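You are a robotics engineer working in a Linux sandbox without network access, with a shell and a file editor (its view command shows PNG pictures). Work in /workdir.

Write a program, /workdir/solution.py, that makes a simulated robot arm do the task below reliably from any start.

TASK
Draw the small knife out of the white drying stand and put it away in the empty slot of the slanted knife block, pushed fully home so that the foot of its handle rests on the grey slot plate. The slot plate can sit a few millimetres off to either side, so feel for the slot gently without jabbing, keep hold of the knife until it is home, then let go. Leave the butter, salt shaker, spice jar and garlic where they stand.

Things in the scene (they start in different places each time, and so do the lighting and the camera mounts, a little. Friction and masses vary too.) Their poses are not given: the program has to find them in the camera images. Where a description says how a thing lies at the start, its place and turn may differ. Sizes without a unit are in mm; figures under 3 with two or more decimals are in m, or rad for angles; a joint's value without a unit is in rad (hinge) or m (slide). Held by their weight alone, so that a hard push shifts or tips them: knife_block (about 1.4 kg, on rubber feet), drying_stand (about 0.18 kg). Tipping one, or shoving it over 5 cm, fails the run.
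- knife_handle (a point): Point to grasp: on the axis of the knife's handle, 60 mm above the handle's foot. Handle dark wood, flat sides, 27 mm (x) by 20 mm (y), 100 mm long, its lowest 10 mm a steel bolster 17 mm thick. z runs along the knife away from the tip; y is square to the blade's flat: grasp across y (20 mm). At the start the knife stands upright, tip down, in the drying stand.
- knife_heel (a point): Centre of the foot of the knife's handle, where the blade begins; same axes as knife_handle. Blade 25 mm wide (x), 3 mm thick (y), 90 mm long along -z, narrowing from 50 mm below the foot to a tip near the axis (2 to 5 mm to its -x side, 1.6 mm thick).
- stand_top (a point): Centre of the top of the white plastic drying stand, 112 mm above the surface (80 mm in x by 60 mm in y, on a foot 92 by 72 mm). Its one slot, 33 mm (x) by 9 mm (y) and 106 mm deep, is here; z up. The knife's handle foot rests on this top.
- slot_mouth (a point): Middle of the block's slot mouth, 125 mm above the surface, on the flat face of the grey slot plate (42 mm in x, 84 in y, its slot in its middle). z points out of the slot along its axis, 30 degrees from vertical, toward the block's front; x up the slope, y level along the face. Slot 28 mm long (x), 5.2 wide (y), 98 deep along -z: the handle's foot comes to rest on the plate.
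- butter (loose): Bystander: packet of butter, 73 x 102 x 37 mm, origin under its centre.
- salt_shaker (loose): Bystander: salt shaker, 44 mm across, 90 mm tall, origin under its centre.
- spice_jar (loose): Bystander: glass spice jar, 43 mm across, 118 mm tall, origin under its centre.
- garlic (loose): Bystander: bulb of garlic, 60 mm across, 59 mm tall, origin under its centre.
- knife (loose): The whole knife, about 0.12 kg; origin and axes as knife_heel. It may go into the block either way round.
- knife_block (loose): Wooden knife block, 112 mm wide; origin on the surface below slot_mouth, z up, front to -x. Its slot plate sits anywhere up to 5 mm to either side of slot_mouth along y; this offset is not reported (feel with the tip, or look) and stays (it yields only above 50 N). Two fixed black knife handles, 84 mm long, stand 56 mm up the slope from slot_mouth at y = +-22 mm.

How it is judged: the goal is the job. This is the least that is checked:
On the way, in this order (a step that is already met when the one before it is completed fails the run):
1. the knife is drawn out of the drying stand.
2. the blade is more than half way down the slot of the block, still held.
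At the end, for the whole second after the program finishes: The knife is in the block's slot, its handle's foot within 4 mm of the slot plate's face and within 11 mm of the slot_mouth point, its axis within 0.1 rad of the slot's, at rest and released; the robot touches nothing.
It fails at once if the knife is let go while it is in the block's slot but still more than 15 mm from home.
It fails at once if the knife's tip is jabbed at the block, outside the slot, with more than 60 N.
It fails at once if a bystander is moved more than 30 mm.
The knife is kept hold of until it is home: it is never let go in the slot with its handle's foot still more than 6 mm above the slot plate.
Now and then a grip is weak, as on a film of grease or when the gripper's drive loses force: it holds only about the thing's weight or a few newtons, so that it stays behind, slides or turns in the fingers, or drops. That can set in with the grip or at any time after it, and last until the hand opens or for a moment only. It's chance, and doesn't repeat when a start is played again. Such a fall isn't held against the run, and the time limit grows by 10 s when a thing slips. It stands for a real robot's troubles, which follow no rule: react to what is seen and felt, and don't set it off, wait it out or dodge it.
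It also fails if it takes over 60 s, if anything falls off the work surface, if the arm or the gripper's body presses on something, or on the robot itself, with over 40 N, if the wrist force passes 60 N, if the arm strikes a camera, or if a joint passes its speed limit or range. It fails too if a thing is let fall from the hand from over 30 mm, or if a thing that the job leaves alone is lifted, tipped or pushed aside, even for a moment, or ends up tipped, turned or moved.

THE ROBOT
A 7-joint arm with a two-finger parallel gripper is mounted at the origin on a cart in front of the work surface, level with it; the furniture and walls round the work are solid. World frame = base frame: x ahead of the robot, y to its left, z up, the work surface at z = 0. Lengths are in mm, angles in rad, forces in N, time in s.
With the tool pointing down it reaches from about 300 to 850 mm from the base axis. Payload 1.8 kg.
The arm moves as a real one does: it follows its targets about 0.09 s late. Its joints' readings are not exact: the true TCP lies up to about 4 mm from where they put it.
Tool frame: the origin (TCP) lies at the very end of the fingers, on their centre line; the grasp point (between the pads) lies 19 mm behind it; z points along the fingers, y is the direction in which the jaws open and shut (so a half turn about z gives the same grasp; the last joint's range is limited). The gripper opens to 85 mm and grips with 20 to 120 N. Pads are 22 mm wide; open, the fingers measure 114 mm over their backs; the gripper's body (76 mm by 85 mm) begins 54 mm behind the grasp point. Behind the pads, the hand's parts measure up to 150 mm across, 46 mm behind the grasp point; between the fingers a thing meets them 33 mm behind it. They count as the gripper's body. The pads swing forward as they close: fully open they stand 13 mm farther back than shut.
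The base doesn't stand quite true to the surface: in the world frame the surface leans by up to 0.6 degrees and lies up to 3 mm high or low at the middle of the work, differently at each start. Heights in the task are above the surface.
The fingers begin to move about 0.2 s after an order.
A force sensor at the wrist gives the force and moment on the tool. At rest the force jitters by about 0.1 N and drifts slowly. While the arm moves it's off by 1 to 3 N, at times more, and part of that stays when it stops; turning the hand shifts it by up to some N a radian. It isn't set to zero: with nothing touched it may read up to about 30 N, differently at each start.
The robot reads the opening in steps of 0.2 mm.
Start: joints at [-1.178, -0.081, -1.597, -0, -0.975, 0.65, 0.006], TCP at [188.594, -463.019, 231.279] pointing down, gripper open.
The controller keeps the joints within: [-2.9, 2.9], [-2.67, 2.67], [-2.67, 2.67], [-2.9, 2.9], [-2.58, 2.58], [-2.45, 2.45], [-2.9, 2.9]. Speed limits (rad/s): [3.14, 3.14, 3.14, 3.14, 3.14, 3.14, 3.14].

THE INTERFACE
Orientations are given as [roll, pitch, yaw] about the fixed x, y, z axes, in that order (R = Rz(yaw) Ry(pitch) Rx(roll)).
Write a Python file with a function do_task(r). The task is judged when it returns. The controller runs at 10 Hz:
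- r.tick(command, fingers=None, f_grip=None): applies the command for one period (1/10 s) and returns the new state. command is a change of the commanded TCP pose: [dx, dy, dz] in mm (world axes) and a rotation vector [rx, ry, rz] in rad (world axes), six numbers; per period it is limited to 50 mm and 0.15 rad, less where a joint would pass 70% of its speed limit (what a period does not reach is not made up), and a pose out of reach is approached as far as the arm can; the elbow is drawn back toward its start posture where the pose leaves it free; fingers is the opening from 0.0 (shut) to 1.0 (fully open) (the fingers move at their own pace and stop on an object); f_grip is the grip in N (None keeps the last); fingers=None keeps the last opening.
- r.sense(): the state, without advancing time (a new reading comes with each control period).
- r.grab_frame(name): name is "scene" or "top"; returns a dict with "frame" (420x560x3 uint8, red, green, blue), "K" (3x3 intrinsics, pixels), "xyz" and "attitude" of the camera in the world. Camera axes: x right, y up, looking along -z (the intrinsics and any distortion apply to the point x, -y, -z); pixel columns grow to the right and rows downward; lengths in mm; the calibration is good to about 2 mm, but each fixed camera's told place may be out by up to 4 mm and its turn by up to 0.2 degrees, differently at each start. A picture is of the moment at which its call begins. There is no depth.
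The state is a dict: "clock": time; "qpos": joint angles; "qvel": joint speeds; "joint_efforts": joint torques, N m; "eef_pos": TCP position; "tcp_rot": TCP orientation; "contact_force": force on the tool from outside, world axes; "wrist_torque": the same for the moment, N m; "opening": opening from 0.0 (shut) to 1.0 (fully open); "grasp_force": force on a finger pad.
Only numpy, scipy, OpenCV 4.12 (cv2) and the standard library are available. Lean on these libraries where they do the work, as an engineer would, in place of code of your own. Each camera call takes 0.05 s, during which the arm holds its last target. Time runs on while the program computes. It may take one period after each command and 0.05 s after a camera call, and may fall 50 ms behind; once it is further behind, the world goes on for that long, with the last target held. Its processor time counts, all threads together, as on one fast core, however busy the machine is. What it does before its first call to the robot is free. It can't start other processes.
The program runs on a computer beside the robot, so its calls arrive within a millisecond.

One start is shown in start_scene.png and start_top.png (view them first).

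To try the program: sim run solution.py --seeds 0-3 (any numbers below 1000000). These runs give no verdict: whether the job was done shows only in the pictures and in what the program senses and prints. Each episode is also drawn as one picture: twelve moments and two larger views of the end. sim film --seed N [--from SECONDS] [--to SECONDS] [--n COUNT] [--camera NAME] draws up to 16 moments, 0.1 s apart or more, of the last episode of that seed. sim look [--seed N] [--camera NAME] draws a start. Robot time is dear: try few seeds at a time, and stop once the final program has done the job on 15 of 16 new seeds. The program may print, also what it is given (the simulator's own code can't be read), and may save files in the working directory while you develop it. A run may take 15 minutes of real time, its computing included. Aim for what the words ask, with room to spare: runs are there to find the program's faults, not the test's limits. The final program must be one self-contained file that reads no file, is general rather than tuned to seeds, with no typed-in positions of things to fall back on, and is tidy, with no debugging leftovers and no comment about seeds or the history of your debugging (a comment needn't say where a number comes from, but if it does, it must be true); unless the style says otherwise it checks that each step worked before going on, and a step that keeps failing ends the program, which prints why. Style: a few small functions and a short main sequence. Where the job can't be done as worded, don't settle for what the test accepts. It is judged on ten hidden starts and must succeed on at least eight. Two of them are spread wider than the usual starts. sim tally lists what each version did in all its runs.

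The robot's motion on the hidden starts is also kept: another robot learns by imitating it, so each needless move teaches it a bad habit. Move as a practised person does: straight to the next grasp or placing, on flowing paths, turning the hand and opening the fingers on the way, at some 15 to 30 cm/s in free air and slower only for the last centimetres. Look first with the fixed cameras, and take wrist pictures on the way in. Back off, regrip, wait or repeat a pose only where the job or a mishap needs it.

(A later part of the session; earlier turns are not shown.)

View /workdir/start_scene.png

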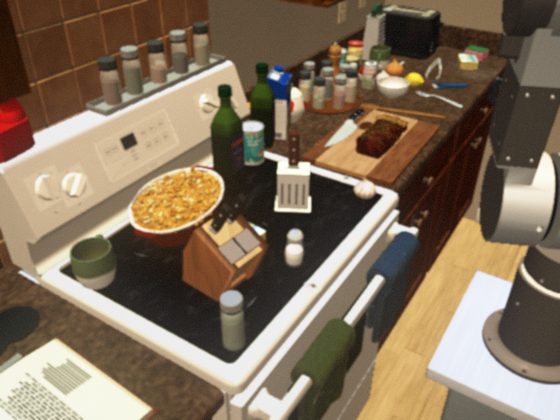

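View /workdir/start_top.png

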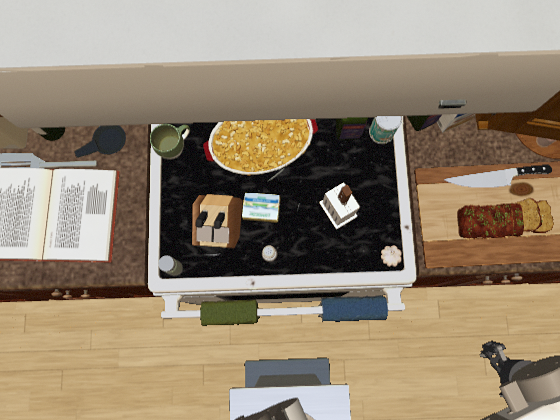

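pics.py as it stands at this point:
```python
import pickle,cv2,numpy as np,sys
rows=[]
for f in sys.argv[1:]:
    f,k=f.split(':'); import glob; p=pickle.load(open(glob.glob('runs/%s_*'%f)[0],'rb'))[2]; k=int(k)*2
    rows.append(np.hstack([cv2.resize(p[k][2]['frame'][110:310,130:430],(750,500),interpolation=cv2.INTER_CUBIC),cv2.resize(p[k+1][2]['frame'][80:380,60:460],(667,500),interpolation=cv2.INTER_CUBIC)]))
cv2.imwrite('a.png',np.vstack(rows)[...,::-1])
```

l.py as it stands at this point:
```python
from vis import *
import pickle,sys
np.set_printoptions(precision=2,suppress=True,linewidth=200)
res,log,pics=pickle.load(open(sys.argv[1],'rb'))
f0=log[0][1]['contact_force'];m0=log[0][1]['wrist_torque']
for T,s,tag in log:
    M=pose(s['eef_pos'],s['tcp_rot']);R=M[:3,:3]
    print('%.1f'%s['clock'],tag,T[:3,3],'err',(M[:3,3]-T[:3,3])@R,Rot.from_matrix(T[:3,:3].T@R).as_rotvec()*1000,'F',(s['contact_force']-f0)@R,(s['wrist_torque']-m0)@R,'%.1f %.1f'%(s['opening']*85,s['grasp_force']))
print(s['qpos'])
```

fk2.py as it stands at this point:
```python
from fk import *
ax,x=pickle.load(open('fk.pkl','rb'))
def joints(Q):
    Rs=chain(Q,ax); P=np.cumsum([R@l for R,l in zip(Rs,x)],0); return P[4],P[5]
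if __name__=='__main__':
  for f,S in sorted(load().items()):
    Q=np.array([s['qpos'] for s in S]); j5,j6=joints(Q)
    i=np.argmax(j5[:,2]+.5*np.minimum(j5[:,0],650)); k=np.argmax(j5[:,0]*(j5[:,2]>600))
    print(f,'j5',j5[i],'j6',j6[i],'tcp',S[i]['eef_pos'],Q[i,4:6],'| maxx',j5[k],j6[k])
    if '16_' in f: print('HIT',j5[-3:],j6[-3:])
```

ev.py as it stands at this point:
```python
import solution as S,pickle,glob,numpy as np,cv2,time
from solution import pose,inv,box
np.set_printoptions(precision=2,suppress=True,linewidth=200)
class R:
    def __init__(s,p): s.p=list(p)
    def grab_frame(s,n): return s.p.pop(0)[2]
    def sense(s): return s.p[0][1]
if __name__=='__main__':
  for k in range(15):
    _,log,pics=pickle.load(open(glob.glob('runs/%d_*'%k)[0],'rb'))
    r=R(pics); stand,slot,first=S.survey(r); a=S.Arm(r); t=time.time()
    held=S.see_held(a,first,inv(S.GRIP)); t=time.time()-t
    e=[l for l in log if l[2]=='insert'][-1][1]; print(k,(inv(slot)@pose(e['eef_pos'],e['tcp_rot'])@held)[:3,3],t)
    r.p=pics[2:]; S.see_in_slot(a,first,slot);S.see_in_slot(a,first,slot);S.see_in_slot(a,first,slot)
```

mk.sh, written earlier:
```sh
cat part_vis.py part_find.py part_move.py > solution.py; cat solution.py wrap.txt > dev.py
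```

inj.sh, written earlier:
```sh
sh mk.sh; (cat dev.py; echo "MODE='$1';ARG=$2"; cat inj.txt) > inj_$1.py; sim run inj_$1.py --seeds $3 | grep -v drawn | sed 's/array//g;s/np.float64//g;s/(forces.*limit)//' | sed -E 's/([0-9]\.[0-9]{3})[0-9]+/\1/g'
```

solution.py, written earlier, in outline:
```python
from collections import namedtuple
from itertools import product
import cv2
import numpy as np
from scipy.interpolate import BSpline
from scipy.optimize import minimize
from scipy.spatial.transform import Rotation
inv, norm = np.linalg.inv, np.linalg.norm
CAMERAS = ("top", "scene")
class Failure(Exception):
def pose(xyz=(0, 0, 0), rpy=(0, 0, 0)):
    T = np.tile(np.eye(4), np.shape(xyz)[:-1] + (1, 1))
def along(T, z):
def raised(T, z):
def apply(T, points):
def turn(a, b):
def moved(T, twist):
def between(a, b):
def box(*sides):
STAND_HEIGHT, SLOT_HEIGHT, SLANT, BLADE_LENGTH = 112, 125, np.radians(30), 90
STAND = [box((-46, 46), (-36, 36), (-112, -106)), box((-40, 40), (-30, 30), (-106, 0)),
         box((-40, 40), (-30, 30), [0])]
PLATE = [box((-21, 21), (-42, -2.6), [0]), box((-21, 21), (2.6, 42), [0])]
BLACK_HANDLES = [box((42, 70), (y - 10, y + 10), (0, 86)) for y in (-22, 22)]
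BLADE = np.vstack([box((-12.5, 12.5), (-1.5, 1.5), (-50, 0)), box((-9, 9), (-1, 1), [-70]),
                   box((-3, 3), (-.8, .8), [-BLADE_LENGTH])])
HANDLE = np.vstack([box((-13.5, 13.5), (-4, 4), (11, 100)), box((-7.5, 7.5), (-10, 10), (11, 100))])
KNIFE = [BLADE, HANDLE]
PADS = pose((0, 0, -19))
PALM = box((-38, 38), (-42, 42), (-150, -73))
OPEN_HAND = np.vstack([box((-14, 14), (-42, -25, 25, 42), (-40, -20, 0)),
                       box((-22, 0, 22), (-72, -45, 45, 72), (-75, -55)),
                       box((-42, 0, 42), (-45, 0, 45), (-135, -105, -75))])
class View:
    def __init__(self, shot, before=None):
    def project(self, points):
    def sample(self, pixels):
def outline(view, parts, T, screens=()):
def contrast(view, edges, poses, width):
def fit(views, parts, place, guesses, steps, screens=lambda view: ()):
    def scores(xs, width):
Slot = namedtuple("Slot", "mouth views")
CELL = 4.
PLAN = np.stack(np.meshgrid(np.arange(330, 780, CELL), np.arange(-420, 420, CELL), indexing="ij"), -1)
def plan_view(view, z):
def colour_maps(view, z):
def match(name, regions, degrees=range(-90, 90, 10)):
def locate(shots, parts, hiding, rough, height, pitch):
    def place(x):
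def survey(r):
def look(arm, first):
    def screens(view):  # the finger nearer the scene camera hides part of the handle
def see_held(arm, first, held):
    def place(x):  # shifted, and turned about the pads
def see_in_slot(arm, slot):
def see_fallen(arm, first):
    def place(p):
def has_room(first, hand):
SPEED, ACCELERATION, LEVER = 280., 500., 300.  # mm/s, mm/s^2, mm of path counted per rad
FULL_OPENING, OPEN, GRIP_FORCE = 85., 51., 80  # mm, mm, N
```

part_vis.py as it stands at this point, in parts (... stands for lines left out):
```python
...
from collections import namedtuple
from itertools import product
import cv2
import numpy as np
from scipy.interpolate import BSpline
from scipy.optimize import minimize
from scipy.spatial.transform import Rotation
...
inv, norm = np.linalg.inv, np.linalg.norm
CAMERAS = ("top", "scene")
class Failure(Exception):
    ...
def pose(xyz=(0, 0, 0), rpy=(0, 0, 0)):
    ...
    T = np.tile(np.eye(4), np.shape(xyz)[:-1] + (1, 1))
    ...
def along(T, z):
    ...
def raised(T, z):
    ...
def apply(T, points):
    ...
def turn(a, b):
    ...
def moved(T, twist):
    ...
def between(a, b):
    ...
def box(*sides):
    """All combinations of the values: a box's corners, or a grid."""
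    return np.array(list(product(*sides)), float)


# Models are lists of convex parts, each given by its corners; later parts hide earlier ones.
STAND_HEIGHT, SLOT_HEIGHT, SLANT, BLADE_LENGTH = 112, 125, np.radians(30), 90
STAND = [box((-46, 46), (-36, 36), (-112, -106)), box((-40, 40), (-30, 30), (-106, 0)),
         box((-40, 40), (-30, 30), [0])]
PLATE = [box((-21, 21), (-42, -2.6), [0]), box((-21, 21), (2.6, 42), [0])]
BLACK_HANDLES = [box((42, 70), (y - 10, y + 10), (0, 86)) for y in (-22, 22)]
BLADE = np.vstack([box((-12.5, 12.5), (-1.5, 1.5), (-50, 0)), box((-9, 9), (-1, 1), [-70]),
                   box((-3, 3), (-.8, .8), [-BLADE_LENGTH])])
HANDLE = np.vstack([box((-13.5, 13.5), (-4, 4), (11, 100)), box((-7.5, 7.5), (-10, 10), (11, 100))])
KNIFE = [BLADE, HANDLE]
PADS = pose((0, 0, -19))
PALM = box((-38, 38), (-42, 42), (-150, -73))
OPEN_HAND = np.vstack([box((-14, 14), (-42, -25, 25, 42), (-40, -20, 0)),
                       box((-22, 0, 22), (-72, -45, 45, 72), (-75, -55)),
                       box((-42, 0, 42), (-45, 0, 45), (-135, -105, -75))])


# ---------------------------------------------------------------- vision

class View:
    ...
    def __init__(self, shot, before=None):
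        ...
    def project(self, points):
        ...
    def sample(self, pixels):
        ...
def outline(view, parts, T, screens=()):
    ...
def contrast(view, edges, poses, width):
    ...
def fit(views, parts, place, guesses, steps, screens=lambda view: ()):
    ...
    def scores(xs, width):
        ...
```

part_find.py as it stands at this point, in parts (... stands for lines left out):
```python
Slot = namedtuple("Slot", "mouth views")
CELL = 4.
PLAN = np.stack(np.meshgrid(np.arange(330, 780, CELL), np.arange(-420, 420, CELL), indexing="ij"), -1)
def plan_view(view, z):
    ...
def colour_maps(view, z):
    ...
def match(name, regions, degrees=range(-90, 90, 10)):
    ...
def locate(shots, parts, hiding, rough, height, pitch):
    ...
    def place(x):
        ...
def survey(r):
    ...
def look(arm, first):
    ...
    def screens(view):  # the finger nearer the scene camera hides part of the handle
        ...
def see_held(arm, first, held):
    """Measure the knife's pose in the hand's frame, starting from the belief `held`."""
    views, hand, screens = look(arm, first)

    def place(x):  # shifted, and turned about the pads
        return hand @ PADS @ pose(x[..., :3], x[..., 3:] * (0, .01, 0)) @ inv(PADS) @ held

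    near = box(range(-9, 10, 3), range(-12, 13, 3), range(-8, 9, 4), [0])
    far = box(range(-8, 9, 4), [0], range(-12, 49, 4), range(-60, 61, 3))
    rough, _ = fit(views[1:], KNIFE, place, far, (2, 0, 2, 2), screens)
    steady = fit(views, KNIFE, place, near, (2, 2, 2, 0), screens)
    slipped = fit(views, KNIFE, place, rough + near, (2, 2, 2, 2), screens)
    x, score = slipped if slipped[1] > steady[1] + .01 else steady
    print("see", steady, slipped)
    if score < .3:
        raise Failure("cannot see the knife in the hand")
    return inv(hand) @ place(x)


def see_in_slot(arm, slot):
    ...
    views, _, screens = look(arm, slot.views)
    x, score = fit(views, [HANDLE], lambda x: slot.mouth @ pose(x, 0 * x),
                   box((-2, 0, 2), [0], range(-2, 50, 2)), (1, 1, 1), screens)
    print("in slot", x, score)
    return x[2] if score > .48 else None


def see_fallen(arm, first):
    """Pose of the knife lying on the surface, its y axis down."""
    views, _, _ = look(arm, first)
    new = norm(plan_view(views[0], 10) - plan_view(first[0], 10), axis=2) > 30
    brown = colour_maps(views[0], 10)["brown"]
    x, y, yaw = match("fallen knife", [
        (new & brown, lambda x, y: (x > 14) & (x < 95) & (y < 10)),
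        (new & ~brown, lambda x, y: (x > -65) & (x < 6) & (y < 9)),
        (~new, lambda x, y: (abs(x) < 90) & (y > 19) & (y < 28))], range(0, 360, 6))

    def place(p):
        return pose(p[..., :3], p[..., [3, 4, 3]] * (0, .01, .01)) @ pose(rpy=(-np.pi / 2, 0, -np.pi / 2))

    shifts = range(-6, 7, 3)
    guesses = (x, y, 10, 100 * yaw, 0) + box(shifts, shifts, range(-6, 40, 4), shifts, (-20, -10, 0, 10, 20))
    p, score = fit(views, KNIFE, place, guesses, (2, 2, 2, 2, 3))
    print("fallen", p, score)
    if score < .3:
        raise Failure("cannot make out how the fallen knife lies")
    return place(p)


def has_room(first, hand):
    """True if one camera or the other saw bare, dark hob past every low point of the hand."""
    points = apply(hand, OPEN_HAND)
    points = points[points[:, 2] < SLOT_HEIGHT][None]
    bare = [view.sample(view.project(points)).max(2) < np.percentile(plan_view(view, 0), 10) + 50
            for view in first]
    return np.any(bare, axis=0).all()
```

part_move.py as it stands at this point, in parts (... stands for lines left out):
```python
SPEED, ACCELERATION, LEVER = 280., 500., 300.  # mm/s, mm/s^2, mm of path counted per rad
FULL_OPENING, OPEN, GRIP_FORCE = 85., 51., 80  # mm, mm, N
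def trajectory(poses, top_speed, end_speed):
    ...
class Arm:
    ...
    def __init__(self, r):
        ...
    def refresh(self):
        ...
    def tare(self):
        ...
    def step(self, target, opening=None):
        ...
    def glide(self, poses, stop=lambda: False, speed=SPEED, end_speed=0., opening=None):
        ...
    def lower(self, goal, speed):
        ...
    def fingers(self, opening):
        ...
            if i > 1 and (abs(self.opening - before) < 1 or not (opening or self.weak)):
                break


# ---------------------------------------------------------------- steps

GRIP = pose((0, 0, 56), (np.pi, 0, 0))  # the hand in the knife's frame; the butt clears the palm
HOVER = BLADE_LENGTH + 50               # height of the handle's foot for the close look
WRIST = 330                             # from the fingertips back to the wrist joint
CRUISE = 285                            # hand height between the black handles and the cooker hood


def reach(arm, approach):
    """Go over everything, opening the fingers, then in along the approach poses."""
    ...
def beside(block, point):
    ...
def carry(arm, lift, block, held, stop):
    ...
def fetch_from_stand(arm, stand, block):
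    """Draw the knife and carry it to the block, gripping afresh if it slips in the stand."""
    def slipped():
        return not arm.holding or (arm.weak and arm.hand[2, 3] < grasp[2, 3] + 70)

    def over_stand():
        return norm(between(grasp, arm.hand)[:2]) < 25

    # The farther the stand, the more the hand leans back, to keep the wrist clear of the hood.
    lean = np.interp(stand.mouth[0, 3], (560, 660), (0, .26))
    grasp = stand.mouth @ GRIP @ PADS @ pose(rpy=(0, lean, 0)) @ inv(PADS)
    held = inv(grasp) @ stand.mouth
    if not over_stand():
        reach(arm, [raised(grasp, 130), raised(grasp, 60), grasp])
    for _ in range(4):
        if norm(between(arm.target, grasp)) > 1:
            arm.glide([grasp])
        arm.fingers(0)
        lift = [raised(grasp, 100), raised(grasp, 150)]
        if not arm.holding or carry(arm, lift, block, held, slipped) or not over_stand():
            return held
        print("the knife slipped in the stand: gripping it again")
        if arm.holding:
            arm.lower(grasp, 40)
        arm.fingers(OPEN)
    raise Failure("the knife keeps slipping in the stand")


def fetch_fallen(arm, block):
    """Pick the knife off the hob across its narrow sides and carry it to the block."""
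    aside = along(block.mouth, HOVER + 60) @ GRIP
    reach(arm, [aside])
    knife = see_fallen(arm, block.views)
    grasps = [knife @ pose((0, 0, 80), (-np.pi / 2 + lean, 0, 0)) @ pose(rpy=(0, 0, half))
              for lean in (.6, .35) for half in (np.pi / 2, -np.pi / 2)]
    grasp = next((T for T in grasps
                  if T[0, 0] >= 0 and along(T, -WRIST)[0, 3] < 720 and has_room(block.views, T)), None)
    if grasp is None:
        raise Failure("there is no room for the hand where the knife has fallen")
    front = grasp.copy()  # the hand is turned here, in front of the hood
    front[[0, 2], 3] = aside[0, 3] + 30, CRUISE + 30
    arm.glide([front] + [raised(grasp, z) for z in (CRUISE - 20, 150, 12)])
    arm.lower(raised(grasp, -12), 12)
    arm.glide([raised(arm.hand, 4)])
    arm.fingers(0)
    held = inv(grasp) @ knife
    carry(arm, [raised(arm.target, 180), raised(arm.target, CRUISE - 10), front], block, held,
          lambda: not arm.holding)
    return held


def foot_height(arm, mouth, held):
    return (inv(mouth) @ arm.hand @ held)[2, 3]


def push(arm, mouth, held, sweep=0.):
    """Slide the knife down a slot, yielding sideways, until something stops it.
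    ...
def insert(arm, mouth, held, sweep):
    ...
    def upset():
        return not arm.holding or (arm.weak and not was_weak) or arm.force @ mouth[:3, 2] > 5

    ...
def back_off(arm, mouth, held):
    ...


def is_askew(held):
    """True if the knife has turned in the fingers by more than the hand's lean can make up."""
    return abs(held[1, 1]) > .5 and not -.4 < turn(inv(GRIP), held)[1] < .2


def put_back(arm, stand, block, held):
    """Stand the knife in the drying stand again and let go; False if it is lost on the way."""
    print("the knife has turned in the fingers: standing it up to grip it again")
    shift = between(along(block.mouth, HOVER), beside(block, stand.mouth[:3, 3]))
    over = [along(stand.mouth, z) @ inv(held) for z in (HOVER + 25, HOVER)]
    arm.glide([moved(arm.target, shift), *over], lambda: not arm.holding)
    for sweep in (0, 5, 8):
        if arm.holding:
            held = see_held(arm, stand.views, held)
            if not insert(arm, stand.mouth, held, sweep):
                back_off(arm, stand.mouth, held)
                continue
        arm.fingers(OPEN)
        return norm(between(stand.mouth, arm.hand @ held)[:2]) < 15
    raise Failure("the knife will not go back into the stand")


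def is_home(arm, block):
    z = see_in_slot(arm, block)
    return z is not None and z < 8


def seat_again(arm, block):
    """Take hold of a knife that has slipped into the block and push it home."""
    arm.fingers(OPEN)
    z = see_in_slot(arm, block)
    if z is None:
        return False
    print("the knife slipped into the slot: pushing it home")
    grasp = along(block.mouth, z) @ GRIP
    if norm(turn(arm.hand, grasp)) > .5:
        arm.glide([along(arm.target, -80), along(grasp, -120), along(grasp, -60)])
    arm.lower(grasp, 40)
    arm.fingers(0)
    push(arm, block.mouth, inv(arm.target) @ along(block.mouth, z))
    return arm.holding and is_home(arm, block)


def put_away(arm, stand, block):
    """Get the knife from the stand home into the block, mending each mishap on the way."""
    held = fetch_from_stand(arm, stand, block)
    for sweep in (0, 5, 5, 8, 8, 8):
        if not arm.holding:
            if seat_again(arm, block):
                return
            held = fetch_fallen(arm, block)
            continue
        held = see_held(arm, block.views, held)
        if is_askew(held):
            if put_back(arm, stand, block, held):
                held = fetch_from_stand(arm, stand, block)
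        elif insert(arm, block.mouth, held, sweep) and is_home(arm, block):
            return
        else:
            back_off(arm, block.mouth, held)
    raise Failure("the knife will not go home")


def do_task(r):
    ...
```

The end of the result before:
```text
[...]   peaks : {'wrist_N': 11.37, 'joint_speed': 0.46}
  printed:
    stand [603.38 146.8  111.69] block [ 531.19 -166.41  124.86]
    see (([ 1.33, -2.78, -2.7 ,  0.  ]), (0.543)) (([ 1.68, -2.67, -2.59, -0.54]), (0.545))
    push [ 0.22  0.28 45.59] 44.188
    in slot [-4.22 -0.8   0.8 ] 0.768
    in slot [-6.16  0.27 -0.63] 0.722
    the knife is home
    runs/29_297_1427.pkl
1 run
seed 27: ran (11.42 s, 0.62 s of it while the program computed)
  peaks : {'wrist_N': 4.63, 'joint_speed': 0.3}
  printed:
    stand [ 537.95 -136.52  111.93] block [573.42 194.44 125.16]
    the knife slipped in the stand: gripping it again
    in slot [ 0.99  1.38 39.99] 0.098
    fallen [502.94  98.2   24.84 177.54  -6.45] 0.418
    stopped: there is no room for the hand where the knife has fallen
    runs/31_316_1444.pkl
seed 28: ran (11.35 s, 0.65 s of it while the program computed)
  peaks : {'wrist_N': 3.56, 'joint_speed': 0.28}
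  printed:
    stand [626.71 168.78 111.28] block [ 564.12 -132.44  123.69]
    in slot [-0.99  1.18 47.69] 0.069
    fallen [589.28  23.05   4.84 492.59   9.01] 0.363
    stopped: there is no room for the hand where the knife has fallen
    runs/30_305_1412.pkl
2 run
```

```bash
cd /workdir; python3 pics.py 26:2 27:2 31:-1 30:-1; python3 l.py runs/28_* | grep -m30 insert | cut -c1-4,20-200;  python3 l.py runs/31_* | sed -n 34,64p | cut -c1-4,20-200; python3 fk2.py | grep -E "/(2[6-9]|3.)_"
```

View /workdir/a.png

```text
7.6 /glide [ 426.82 -138.47  296.09] err [0.85 0.43 0.64] [-0.56 -5.02 -0.44] F [-0.98  0.18 -0.65] [-0.01 -0.39 -0.16] 19.0 77.7
7.7 /glide [ 427.6  -138.63  295.34] err [-1.03  0.61  2.71] [  0.78 -19.06   1.12] F [-1.67  1.01  0.55] [-0.02 -0.44 -0.17] 19.0 77.7
7.8 /glide [ 428.4  -138.79  294.56] err [-1.3   0.8   2.62] [  0.49 -19.68   1.88] F [-1.38  0.26  0.48] [-0.02 -0.44 -0.16] 19.0 77.7
7.9 /glide [ 429.22 -138.95  293.77] err [-0.57  1.13  1.67] [ -0.6  -16.81   2.02] F [-1.43  0.04  0.  ] [-0.02 -0.45 -0.17] 19.0 77.7
8.0 /glide [ 430.05 -139.12  292.95] err [-0.06  1.33  1.17] [ -1.22 -15.07   2.06] F [-0.95  0.26 -0.01] [-0.02 -0.47 -0.15] 19.0 77.7
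8.1 /glide [ 430.89 -139.29  292.11] err [0.34 1.47 0.97] [ -1.6  -13.96   2.05] F [-1.09  0.13  0.21] [-0.02 -0.49 -0.16] 19.0 77.7
8.2 /glide [ 431.74 -139.46  291.25] err [0.75 1.6  0.86] [ -1.94 -12.97   1.98] F [-0.96  0.18  0.26] [-0.02 -0.5  -0.17] 19.0 77.7
8.3 /glide [ 432.61 -139.63  290.36] err [0.98 1.66 0.75] [ -2.14 -12.42   1.9 ] F [-0.94 -0.02  0.1 ] [-0.02 -0.5  -0.16] 19.0 77.7
8.4 /glide [ 433.49 -139.8   289.45] err [0.18 1.34 0.77] [ -1.45 -14.2    1.84] F [-0.82  0.19  0.13] [ 0.01 -0.53 -0.14] 19.0 77.7
8.5 /glide [ 434.39 -139.98  288.5 ] err [-0.05  1.23  0.72] [ -1.25 -14.65   1.78] F [-1.18  0.01 -0.05] [-0.01 -0.56 -0.15] 19.0 77.7
8.6 /glide [ 435.32 -140.16  287.52] err [-0.18  1.15  0.64] [ -1.12 -14.93   1.71] F [-1.47 -0.2   0.42] [-0.01 -0.56 -0.16] 19.0 77.7
8.7 /glide [ 436.26 -140.34  286.49] err [-0.3   1.09  0.57] [ -1.   -15.16   1.67] F [-0.79  0.07  0.28] [-0.01 -0.58 -0.16] 19.0 77.7
8.8 /glide [ 437.24 -140.53  285.41] err [-0.36  1.05  0.49] [ -0.94 -15.26   1.63] F [-0.8   0.2  -0.27] [-0.   -0.58 -0.15] 19.0 77.7
8.9 /glide [ 438.24 -140.73  284.27] err [-0.38  1.03  0.41] [ -0.91 -15.29   1.6 ] F [-0.69 -0.07  0.51] [-0.   -0.61 -0.15] 19.0 77.7
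9.0 /glide [ 439.29 -140.93  283.05] err [-0.39  1.    0.31] [ -0.88 -15.28   1.57] F [-0.73  0.34 -0.16] [-0.01 -0.61 -0.14] 19.0 77.7
9.1 /glide [ 440.4  -141.14  281.73] err [-0.37  0.99  0.2 ] [ -0.87 -15.23   1.54] F [-1.01 -0.18 -0.13] [-0.01 -0.63 -0.16] 19.0 77.7
9.2 /glide [ 441.57 -141.36  280.29] err [-0.33  0.98  0.05] [ -0.88 -15.1    1.51] F [-0.85 -0.78  0.29] [-0.01 -0.64 -0.15] 19.0 77.7
9.3 /glide [ 442.84 -141.6   278.66] err [-0.27  0.98 -0.14] [ -0.9  -14.9    1.49] F [-1.04 -0.39 -0.28] [-0.01 -0.64 -0.15] 19.0 77.7
9.4 /glide [ 444.27 -141.86  276.74] err [-0.16  0.99 -0.41] [ -0.95 -14.52   1.48] F [-0.72  0.21 -0.42] [-0.01 -0.65 -0.14] 19.0 77.7
9.5 /glide [ 446.01 -142.17  274.25] err [ 0.09  1.04 -0.93] [ -1.09 -13.52   1.49] F [-1.12 -0.08  0.17] [-0.01 -0.67 -0.14] 19.0 77.7
9.6 /glide [ 448.32 -142.56  270.53] err [ 0.4   1.23 -1.93] [-1.57 -8.43  1.96] F [-0.3   0.68  0.11] [-0.04 -0.68 -0.14] 19.0 77.7
9.7 /push [ 450.3  -142.91  267.04] err [-1.25  0.38 -1.61] [ 0.33 -4.16  2.6 ] F [-0.68 -0.01  0.25] [-0.02 -0.72 -0.14] 19.0 77.7
9.8 /push [ 451.75 -143.14  264.5 ] err [-0.15  1.52 -1.91] [-2.27 -0.57  2.79] F [-0.36  0.19 -0.08] [-0.04 -0.65 -0.15] 19.0 77.7
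9.9 /push [ 452.87 -143.33  262.53] err [ 1.32  1.79 -1.45] [-2.84  2.27  2.89] F [-0.17  0.25  0.17] [-0.02 -0.67 -0.14] 19.0 77.7
10.0t/push [ 453.72 -143.47  261.03] err [ 0.26  0.8  -0.42] [-0.36  0.19  3.27] F [-0.99 -0.32 -0.32] [-0.   -0.7  -0.14] 19.0 77.7
10.1t/push [ 454.35 -143.57  259.93] err [0.25 0.46 0.2 ] [0.3  0.42 3.15] F [-0.53 -0.21  0.15] [-0.   -0.68 -0.15] 19.0 77.7
10.2t/push [ 454.99 -143.68  258.8 ] err [0.41 0.24 0.28] [0.68 0.65 2.82] F [-0.41 -0.28 -1.43] [-0.02 -0.66 -0.16] 19.0 77.7
10.3t/push [ 455.52 -143.76  257.87] err [1.09 0.3  0.03] [0.34 1.44 2.16] F [ 0.89 -0.54 -6.64] [ 0.14 -0.74 -0.11] 19.0 78.6
11.1t/glide [ 443.69 -142.71  279.07] err [-0.99  0.07  1.09] [-0.79  2.84  1.15] F [-0.96  0.07  0.45] [-0.02 -0.73 -0.14] 19.0 77.8
11.2t/glide [ 445.41 -144.58  276.85] err [ 1.52 -1.13 -2.48] [-0.24  9.65  1.42] F [ 0.16  0.43 -0.34] [-0.02 -0.61 -0.14] 19.0 77.8
3.7 from_stand/fingers [ 537.95 -136.55  167.89] err [1.   0.79 0.47] [-1.03  1.09  0.81] F [-0.3  -0.6  -0.55] [ 0.04  0.02 -0.02] 50.9 0.0
3.8 from_stand/fingers [ 537.95 -136.55  167.89] err [0.73 0.82 0.79] [-1.08  0.32  0.84] F [-0.64 -0.88  0.12] [ 0.05 -0.    0.  ] 37.8 0.0
3.9 from_stand/fingers [ 537.95 -136.55  167.89] err [0.99 0.91 0.49] [-1.15  1.04  0.93] F [-0.66 -0.48 -0.62] [-0.03 -0.   -0.  ] 22.9 0.2
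4.0 from_stand/fingers [ 537.95 -136.55  167.89] err [0.96 0.83 0.65] [-1.2   0.89  0.69] F [-0.1  -0.34  0.48] [-0.    0.02 -0.01] 19.0 78.3
4.1 from_stand/carry/glide [ 537.95 -136.55  171.4 ] err [0.85 0.94 4.23] [-1.35  0.7   0.69] F [-0.43  0.62 -1.26] [ 0.18  0.02 -0.02] 19.0 79.4
4.2 from_stand/carry/glide [ 537.95 -136.54  177.78] err [ 0.22  0.87 10.66] [-1.32 -1.4   0.75] F [ 0.16 -0.64  1.29] [ 0.02  0.08 -0.01] 19.6 30.9
4.3 from_stand/lower/glide [ 537.95 -136.56  176.01] err [-1.47  1.13  5.92] [-2.01 -7.05  0.85] F [-1.46 -1.01  0.86] [ 0.03 -0.06 -0.01] 19.6 24.2
4.4 from_stand/lower/glide [ 537.95 -136.54  172.78] err [0.01 0.9  0.68] [-1.47 -2.71  0.76] F [-0.37 -1.3   0.61] [ 0.07  0.03 -0.02] 19.6 24.0
4.5 from_stand/lower/glide [ 537.95 -136.53  169.55] err [-0.47  0.96 -1.49] [-1.55 -3.99  0.83] F [-1.09 -1.    1.37] [ 0.06 -0.04 -0.  ] 19.6 24.0
4.6 from_stand/lower/glide [ 537.95 -136.52  167.93] err [ 2.19  0.85 -3.99] [-0.94  3.82  0.9 ] F [ 0.4  -0.46  0.39] [-0.03  0.06 -0.01] 19.6 24.0
4.7 from_stand/fingers [ 538.   -136.56  167.99] err [ 0.41  0.82 -1.45] [-1.03  0.13  0.79] F [-0.31 -0.82  2.08] [ 0.06 -0.02 -0.01] 19.6 24.0
4.8 from_stand/fingers [ 538.   -136.56  167.99] err [ 0.02  0.92 -0.78] [-1.17 -0.35  0.8 ] F [-0.55 -0.7   1.16] [0.04 0.01 0.  ] 19.6 24.0
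4.9 from_stand/fingers [ 538.   -136.56  167.99] err [ 0.91  0.8  -0.99] [-0.92  1.91  0.77] F [ 0.03 -0.62 -0.5 ] [0.05 0.02 0.  ] 32.8 0.0
5.0 from_stand/fingers [ 538.   -136.56  167.99] err [ 0.66  0.83 -0.58] [-0.96  1.35  0.78] F [-0.08 -0.58 -0.38] [0.03 0.01 0.  ] 47.6 0.0
5.1 from_stand/fingers [ 538.   -136.56  167.99] err [ 0.58  0.85 -0.38] [-0.99  1.21  0.79] F [-0.32 -0.56 -0.27] [ 0.04  0.01 -0.01] 50.9 0.0
5.2 from_stand/fingers [ 538.   -136.56  167.99] err [ 0.55  0.84 -0.27] [-0.99  1.17  0.77] F [-0.22 -0.58 -0.35] [ 0.05  0.   -0.01] 50.9 0.0
5.3 from_stand/fingers [ 538.   -136.56  167.99] err [ 0.53  0.85 -0.21] [-1.    1.14  0.78] F [-0.33 -0.75 -0.47] [ 0.04  0.01 -0.01] 50.9 0.0
5.4 from_stand/fingers [ 538.   -136.56  167.99] err [0.65 0.84 0.12] [-1.    1.14  0.78] F [-0.39 -0.63 -0.26] [ 0.04  0.02 -0.  ] 50.9 0.0
5.5 from_stand/fingers [ 538.   -136.56  167.99] err [0.52 0.84 0.49] [-1.07  0.46  0.77] F [-0.31 -0.84 -0.19] [ 0.06  0.02 -0.01] 37.8 0.0
5.6 from_stand/fingers [ 538.   -136.56  167.99] err [0.51 0.85 0.58] [-1.1   0.29  0.78] F [-0.28 -0.99 -0.29] [ 0.05  0.01 -0.  ] 22.9 0.0
5.7 from_stand/fingers [ 538.   -136.56  167.99] err [0.86 0.81 0.46] [-1.05  1.18  0.78] F [-0.78 -0.55 -4.84] [-0.03  0.11  0.  ] 19.0 78.3
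5.8 from_stand/carry/glide [ 538.   -136.56  171.5 ] err [0.97 0.84 3.95] [-1.05  1.4   0.79] F [-0.21 -0.48 -3.15] [-0.01  0.05 -0.01] 19.0 78.1
5.9 from_stand/carry/glide [ 537.99 -136.56  177.89] err [ 0.27  0.79 10.29] [-1.02 -0.93  0.82] F [ 0.9  -0.98  0.87] [ 0.01  0.13 -0.01] 19.0 78.0
6.0 from_stand/carry/glide [ 537.99 -136.55  190.3 ] err [-2.94  0.81 18.79] [ -1.42 -11.96   0.94] F [-0.89 -0.22  2.81] [ 0.05 -0.03 -0.01] 19.0 78.0
6.1 from_stand/carry/glide [ 537.98 -136.55  207.58] err [-1.28  0.75 19.35] [-1.25 -7.19  0.85] F [-0.21  0.73  1.76] [-0.11  0.02 -0.01] 19.0 78.0
6.2 from_stand/carry/glide [ 537.97 -136.54  229.82] err [ 0.51  0.55 19.52] [-0.49 -1.1   0.93] F [ 0.35 -0.32  1.09] [-0.06  0.03 -0.  ] 19.0 78.0
6.3 from_stand/carry/glide [ 537.96 -136.53  254.56] err [ 0.87  0.55 20.44] [-0.36  0.68  0.98] F [ 0.45 -0.33  0.94] [-0.09  0.01 -0.01] 19.0 78.0
6.4 from_stand/carry/glide [ 537.96 -136.52  274.84] err [ 1.49  0.36 16.02] [0.03 3.32 0.84] F [-0.69 -0.25  1.  ] [ 0.04 -0.   -0.  ] 19.0 78.0
6.5 from_stand/carry/glide [ 537.95 -136.52  290.19] err [ 2.12  0.39 10.97] [0.28 5.84 1.01] F [-0.51 -0.99  1.04] [ 0.04  0.01 -0.01] 19.0 78.0
6.6 from_stand/carry/glide [ 537.76 -133.72  301.21] err [2.75 2.66 7.8 ] [-0.    4.89  4.12] F [-0.2  -0.24  0.81] [ 0.01  0.04 -0.  ] 19.0 78.0
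6.7 from_stand/carry/glide [ 536.95 -122.14  309.64] err [5.05 9.64 6.92] [-0.7   2.24 13.06] F [0.43 1.25 1.42] [-0.1   0.07 -0.01] 19.0 78.0
runs/26_334_1431.pkl j5 [396.53  41.66 737.04] j6 [493.64  44.62 648.58] tcp [542.51  45.98 322.63] [-0.96  0.68] | maxx [396.53  41.66 737.04] [493.64  44.62 648.58]
runs/27_323_1426.pkl j5 [446.97 192.03 729.55] j6 [547.08 218.55 648.68] tcp [587.4  203.41 321.92] [-0.88  0.8 ] | maxx [483.15 260.55 612.2 ] [570.03 289.29 517.9 ]
runs/28_338_1423.pkl j5 [379.71  14.46 741.97] j6 [474.76   7.15 651.53] tcp [513.83  -5.91 324.53] [-1.    0.69] | maxx [379.71  14.46 741.97] [474.76   7.15 651.53]
runs/29_297_1427.pkl j5 [449.98 116.87 731.  ] j6 [550.93 127.83 647.6 ] tcp [589.15 108.67 320.79] [-0.9   0.78] | maxx [487.15 156.68 601.63] [571.41 167.86 501.42]
runs/30_305_1412.pkl j5 [464.77 111.05 724.16] j6 [566.94 130.55 643.88] tcp [623.5  148.06 319.65] [-0.85  0.73] | maxx [495.36 125.71 609.24] [581.37 145.1  511.81]
runs/31_316_1444.pkl j5 [436.42 -29.49 743.89] j6 [531.98 -44.12 654.89] tcp [533.8  -50.51 325.37] [-0.98  0.82] | maxx [ 467.83 -106.92  603.79] [ 539.9  -131.26  496.65]
Exception ignored on flushing sys.stdout:
BrokenPipeError: [Errno 32] Broken pipe
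```

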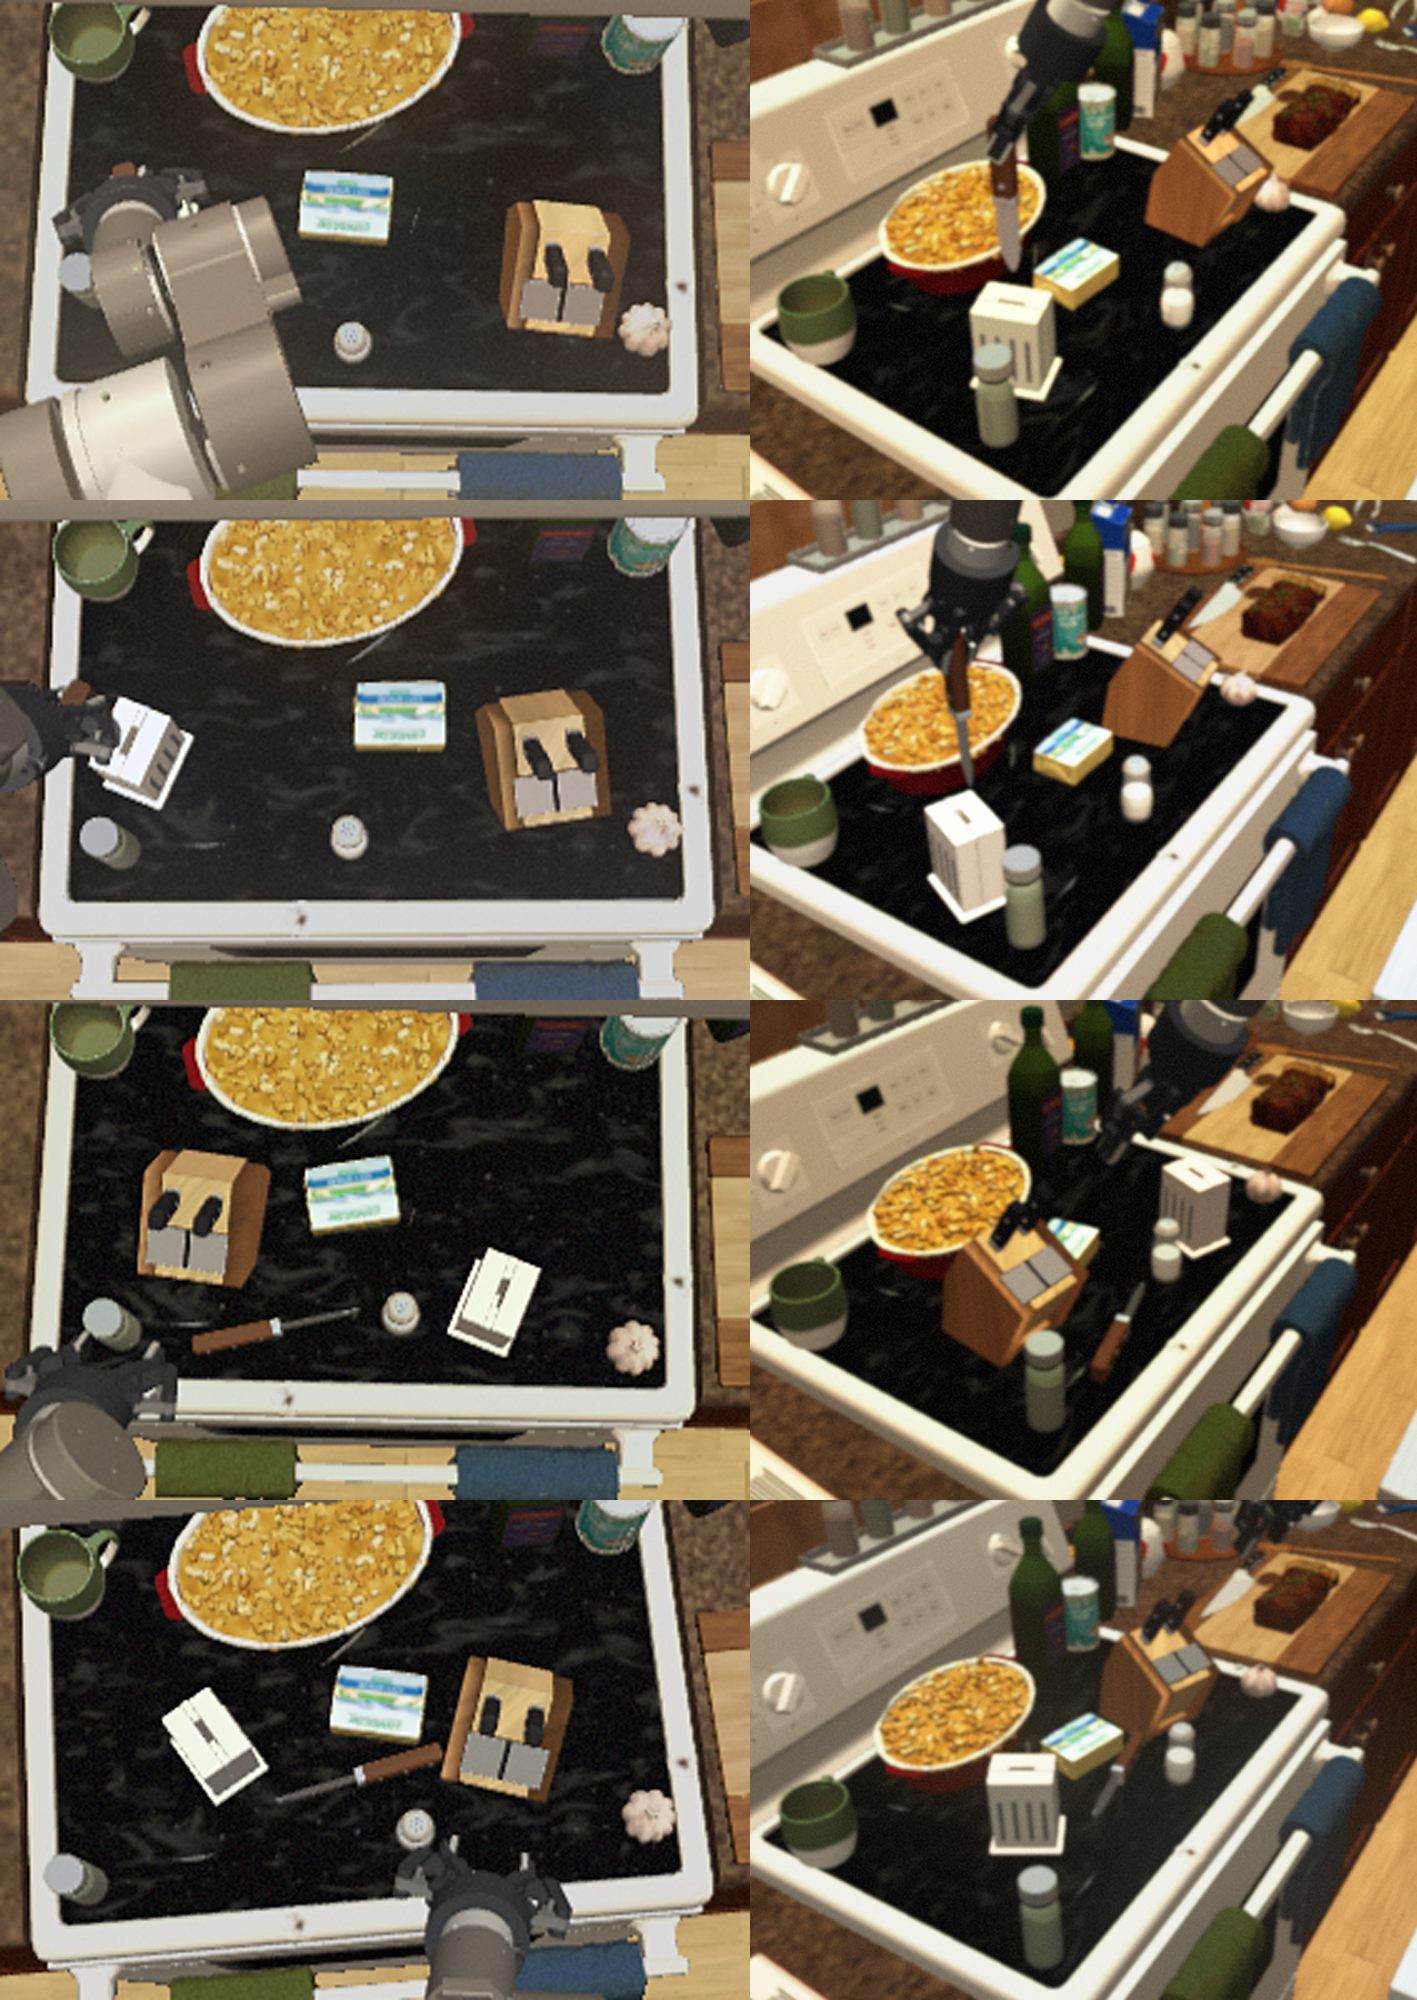

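```bash
cd /workdir; python3 - <<'E'
def rep(a,b):
    global s
    assert a in s,a
    s=s.replace(a,b)
s=open('part_vis.py').read()
s=s[:s.index("def fit(")]+'''def fit(views, parts, place, guesses, steps, screens=lambda view: (), pull=0.):
    """Fit the model at pose place(x) to the pictures' edges; returns x and the mean contrast.

    `pull` draws x toward the middle of the guesses, where the pictures leave it open.
    """
    def visible(x):
        outlines = [(view, outline(view, parts, place(x), screens(view))) for view in views]
        return [(view, edges) for view, edges in outlines if len(edges[0])]

    def scores(xs, width):
        poses = place(xs)
        steps = np.hstack([contrast(view, edges, poses, width) for view, edges in seen])
        return steps.mean(1) - pull * ((xs - middle)[:, :3] ** 2).sum(1)

    middle = guesses.mean(0)
    seen = visible(middle)
    if not seen:
        return middle, 0.
    x = guesses[scores(guesses, 1.).argmax()]
    for width, size in ((1., 1), (.7, .3)):
        seen = visible(x) or seen
        best = minimize(lambda x: -scores(x[None], width)[0], x, method="Nelder-Mead", options=dict(
            initial_simplex=np.vstack([x, x + size * np.diag(steps)]), xatol=.1, fatol=.0005))
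        x = best.x
    return x, -best.fun
'''
rep("        steps = np.hstack([contrast(view, edges, poses, width) for view, edges in seen])\n        return steps.mean(1)","        found = np.hstack([contrast(view, edges, poses, width) for view, edges in seen])\n        return found.mean(1)")
rep("(-42, -25, 25, 42), (-40, -20, 0)","(-40, -22, 22, 40), (-40, -20, 0)")
rep("(-72, -45, 45, 72), (-75, -55)","(-68, -45, 45, 68), (-75, -55)")
open('part_vis.py','w').write(s)
s=open('part_find.py').read()
rep("range(-12, 13, 3), range(-8","range(-15, 16, 3), range(-8")
rep("(2, 2, 2, 0), screens)","(2, 2, 2, 0), screens, 2e-4)")
rep("(2, 2, 2, 2), screens)","(2, 2, 2, 2), screens, 2e-4)")
a=s.index("def see_fallen"); b=s.index("def has_room")
s=s[:a]+'''def see_fallen(arm, first):
    """Pose of the knife lying on the hob, on a flat side or on a narrow one."""
    views, _, _ = look(arm, first)
    new = norm(plan_view(views[0], 12) - plan_view(first[0], 12), axis=2) > 30
    brown = colour_maps(views[0], 12)["brown"]
    x, y, yaw = match("fallen knife", [
        (new & brown, lambda x, y: (x > 14) & (x < 95) & (y < 9)),
        (new & ~brown, lambda x, y: (x > -50) & (x < 8) & (y < 3)),
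        (~new, lambda x, y: (abs(x) < 90) & (y > 19) & (y < 28))], range(0, 360, 6))
    shifts = range(-6, 7, 3)
    guesses = (x, y, 12, 100 * yaw, 0) + box(shifts, shifts, range(-8, 9, 4), shifts, (-10, 0, 10))

    def lying(roll):
        def place(p):
            heading = pose(p[..., :3], p[..., [3, 4, 3]] * (0, .01, .01))
            return heading @ pose(rpy=(0, np.pi / 2, 0)) @ pose(rpy=(0, 0, roll))

        p, score = fit(views, KNIFE, place, guesses, (2, 2, 2, 2, 3))
        print("fallen", p, score)
        return score, place(p)

    score, knife = max(lying(0), lying(np.pi / 2), key=lambda found: found[0])
    if score < .35:
        raise Failure("cannot make out how the fallen knife lies")
    return knife


'''+s[b:]
open('part_find.py','w').write(s)
s=open('part_move.py').read()
a=s.index("def fetch_fallen"); b=s.index("def foot_height")
s=s[:a]+s[b:]
rep("    if not over_stand():\n        reach","    if not over_stand() or norm(turn(arm.hand, grasp)) > .7:\n        reach")
rep("return abs(held[1, 1]) > .5 and not","return not")
a=s.index("def put_back"); b=s.index("def is_home")
s=s[:a]+'''def stand_up(arm, way, mouth, views, held):
    """Stand the held knife in the drying stand and let go; False if it is lost on the way."""
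    over = [along(mouth, z) @ inv(held) for z in (HOVER + 25, HOVER)]
    arm.glide(way + over, lambda: not arm.holding)
    for sweep in (0, 5, 8):
        if arm.holding:
            held = see_held(arm, views, held)
            if not insert(arm, mouth, held, sweep):
                back_off(arm, mouth, held)
                continue
        arm.fingers(OPEN)
        return norm(between(mouth, arm.hand @ held)[:2]) < 15
    raise Failure("the knife will not go back into the stand")


def return_askew(arm, stand, block, held):
    print("the knife has turned in the fingers: standing it up to grip it again")
    shift = between(along(block.mouth, HOVER), beside(block, stand.mouth[:3, 3]))
    return stand_up(arm, [moved(arm.target, shift)], *stand, held)


def plan_pick(knife, stand, block):
    """A grasp with room for the hand, leaning over the butt, and the way round to stand the knife."""
    axis = knife[:3, 2]
    heading = pose(rpy=(0, 0, np.arctan2(-axis[1], -axis[0])))
    for lean, z in product((.6, .35), (70, 45)):
        grasp = pose(knife[:3, 3] + z * axis) @ heading @ pose(rpy=(np.pi, -lean, 0))
        if along(grasp, -WRIST)[0, 3] < 700 and has_room(block.views, grasp):
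            break
    else:
        raise Failure("there is no room for the hand where the knife has fallen")

    def freedom(mouth):  # the wrist is best away from the block and the wall
        wrist = along(mouth @ inv(knife) @ grasp, -WRIST)
        return norm(between(wrist, block.mouth)[:3]) - wrist[0, 3]

    mouth = max(stand.mouth, stand.mouth @ HALF_TURN, key=freedom)
    return min(grasp, grasp @ HALF_TURN, key=lambda T: max(
        norm(turn(GRIP, T)), norm(turn(GRIP, mouth @ inv(knife) @ T)))), mouth


def return_fallen(arm, stand, block):
    print("the knife has fallen: picking it up")
    aside = along(block.mouth, HOVER + 60) @ GRIP
    reach(arm, [aside])
    knife = see_fallen(arm, block.views)
    grasp, mouth = plan_pick(knife, stand, block)
    front = grasp.copy()  # the hand is turned here, in front of the hood
    front[[0, 2], 3] = 480, CRUISE + 30
    arm.glide([front] + [raised(grasp, z) for z in (CRUISE - 20, 150, 12)])
    arm.lower(raised(grasp, -15), 12)
    arm.glide([raised(arm.hand, 5)])
    arm.fingers(0)
    way = [raised(arm.target, 180), raised(arm.target, CRUISE - 10), front]
    return stand_up(arm, way, mouth, stand.views, inv(grasp) @ knife)


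'''+s[b:]
rep('''    if norm(turn(arm.hand, grasp)) > .5:
        arm.glide([along(arm.target, -80), along(grasp, -120), along(grasp, -60)])
''','')
a=s.index("    for sweep in (0, 5, 5"); b=s.index('    raise Failure("the knife will not go home")')
s=s[:a]+'''    for sweep in (0, 5, 5, 8, 8, 8):
        in_stand = False
        if arm.holding:
            held = see_held(arm, block.views, held)
            if is_askew(held):
                in_stand = return_askew(arm, stand, block, held)
            elif insert(arm, block.mouth, held, sweep) and is_home(arm, block):
                return
            else:
                back_off(arm, block.mouth, held)
        elif seat_again(arm, block):
            return
        else:
            in_stand = return_fallen(arm, stand, block)
        if in_stand:
            held = fetch_from_stand(arm, stand, block)
'''+s[b:]
rep("HOVER = BLADE","HALF_TURN = pose(rpy=(0, 0, np.pi))\nHOVER = BLADE")
open('part_move.py','w').write(s)
E
sh mk.sh; cat > t5.py <<'E'
from ev import *
from solution import *
for k in (31,30):
    _,log,pics=pickle.load(open(glob.glob('runs/%d_*'%k)[0],'rb'))
    r=R(pics); stand,block=survey(r); r.p=pics[-2:]; a=Arm(r); K=see_fallen(a,block.views); print(K)
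    axis=K[:3,2];heading = pose(rpy=(0, 0, np.arctan2(-axis[1], -axis[0])))
    for lean,z in product((.6,.35,.15),(70,45,25)):
        g=pose(K[:3, 3] + z * axis) @ heading @ pose(rpy=(np.pi, -lean, 0))
        p=apply(g,OPEN_HAND); p=p[p[:,2]<125][None]
        bare=np.any([v.sample(v.project(p)).max(2)<np.percentile(plan_view(v,0),10)+50 for v in block.views],0)[0]
        print(lean,z,along(g,-330)[:3,3],(~bare).sum(),p[0][~bare][:3].round().tolist())
E
python3 t5.py; sh inj.sh drop 15 31-34
```

```text
fallen [508.7   99.83  21.14 183.54 -12.24] 0.6871855854988098
fallen [514.6  101.33  11.94 186.43  -4.16] 0.4068915545940399
[[ -0.03  -0.97  -0.26 508.7 ]
 [  0.12  -0.26   0.96  99.83]
 [ -0.99   0.     0.12  21.14]
 [  0.     0.     0.     1.  ]]
0.6 70 [441.79 346.74 302.05] 6 [[409.0, 208.0, 79.0], [412.0, 197.0, 63.0], [550.0, 208.0, 104.0]]
0.6 45 [448.28 322.79 298.99] 6 [[419.0, 173.0, 60.0], [552.0, 202.0, 89.0], [555.0, 191.0, 72.0]]
0.6 25 [453.48 303.63 296.55] 7 [[552.0, 200.0, 74.0], [555.0, 189.0, 57.0], [557.0, 182.0, 86.0]]
0.35 70 [460.93 276.11 339.68] 4 [[549.0, 209.0, 100.0], [551.0, 203.0, 81.0], [555.0, 190.0, 108.0]]
0.35 45 [467.42 252.16 336.63] 7 [[551.0, 205.0, 90.0], [552.0, 199.0, 71.0], [556.0, 186.0, 97.0]]
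0.35 25 [472.61 233.   334.18] 7 [[556.0, 186.0, 87.0], [558.0, 180.0, 68.0], [561.0, 166.0, 95.0]]
0.15 70 [477.63 214.49 355.98] 5 [[553.0, 195.0, 104.0], [554.0, 193.0, 84.0], [559.0, 174.0, 107.0]]
0.15 45 [484.12 190.54 352.93] 7 [[554.0, 193.0, 98.0], [555.0, 190.0, 78.0], [560.0, 172.0, 101.0]]
0.15 25 [489.31 171.38 350.49] 8 [[559.0, 173.0, 95.0], [560.0, 170.0, 75.0], [565.0, 152.0, 98.0]]
fallen [581.91  22.19  12.92 494.79  12.16] 0.5789005756378174
fallen [588.41  23.01   6.98 493.26  10.73] 0.36484163999557495
[[ -0.03   0.97   0.23 581.91]
 [  0.12   0.23  -0.97  22.19]
 [ -0.99  -0.    -0.12  12.92]
 [  0.     0.     0.     1.  ]]
0.6 70 [ 641.6  -226.57  276.79] 34 [[585.0, -84.0, 30.0], [622.0, -51.0, -3.0], [642.0, -58.0, 13.0]]
0.6 45 [ 635.81 -202.44  279.83] 30 [[622.0, -49.0, 33.0], [619.0, -38.0, 16.0], [639.0, -45.0, 33.0]]
0.6 25 [ 631.18 -183.13  282.25] 27 [[617.0, -30.0, 35.0], [635.0, -26.0, 35.0], [632.0, -15.0, 18.0]]
0.35 70 [ 624.53 -155.41  314.42] 28 [[565.0, -81.0, 37.0], [583.0, -77.0, 37.0], [623.0, -53.0, -0.0]]
0.35 45 [ 618.74 -131.28  317.46] 28 [[620.0, -42.0, 40.0], [618.0, -36.0, 21.0], [637.0, -38.0, 40.0]]
0.35 25 [ 614.1  -111.98  319.88] 24 [[615.0, -23.0, 43.0], [633.0, -19.0, 43.0], [631.0, -12.0, 24.0]]
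0.15 70 [609.63 -93.33 330.73] 26 [[623.0, -57.0, 22.0], [623.0, -54.0, 2.0], [642.0, -55.0, 42.0]]
0.15 45 [603.84 -69.2  333.76] 24 [[618.0, -35.0, 45.0], [618.0, -32.0, 25.0], [636.0, -31.0, 45.0]]
0.15 25 [599.21 -49.9  336.19] 23 [[614.0, -16.0, 47.0], [631.0, -12.0, 47.0], [631.0, -9.0, 28.0]]
seed 31: ran (9.93 s, 0.63 s of it while the program computed)
  peaks : {'wrist_N': 4.61, 'joint_speed': 0.35}
  printed:
    stand [ 628.4  -149.27  112.01] block [558.79 135.73 125.21]
    in slot [ 2.65  0.66 48.93] 0.086
    the knife has fallen: picking it up
    fallen [508.88 -64.38   3.15 318.96 -11.78] 0.609
    fallen [507.75 -57.42   8.47 326.63  -6.6 ] 0.790
    stopped: there is no room for the hand where the knife has fallen
    runs/32_295_1429.pkl
seed 32: ran (10.4 s, 0.6 s of it while the program computed)
  peaks : {'wrist_N': 4.77, 'joint_speed': 0.3}
  printed:
    stand [ 629.21 -111.79  113.82] block [557.65 211.34 126.88]
    in slot [-1.81  0.3  49.55] 0.098
    the knife has fallen: picking it up
    fallen [386.06  13.8   11.03 166.17  -1.56] 0.085
    fallen [381.62  21.46   6.15 161.06  -7.65] 0.076
    stopped: cannot make out how the fallen knife lies
    runs/35_327_1429.pkl
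seed 33: ran (9.97 s, 0.47 s of it while the program computed)
  peaks : {'wrist_N': 4.86, 'joint_speed': 0.34}
  printed:
    stand [ 601.91 -199.7   111.84] block [550.53 157.9  124.72]
    in slot [ 0.96 -1.57 48.4 ] 0.069
    the knife has fallen: picking it up
    stopped: cannot find the fallen knife
    runs/34_350_1431.pkl
seed 34: ran (11.02 s, 0.62 s of it while the program computed)
  peaks : {'wrist_N': 4.23, 'joint_speed': 0.34}
  printed:
    stand [559.33 151.22 112.28] block [ 523.28 -139.06  125.22]
    in slot [-7.54  9.47 45.06] 0.098
    the knife has fallen: picking it up
    fallen [456.52  53.69  13.87 161.48  -4.03] 0.520
    fallen [456.76  64.26  12.09 161.67  -1.68] 0.479
    stopped: there is no room for the hand where the knife has fallen
    runs/33_347_1416.pkl
4 run
```

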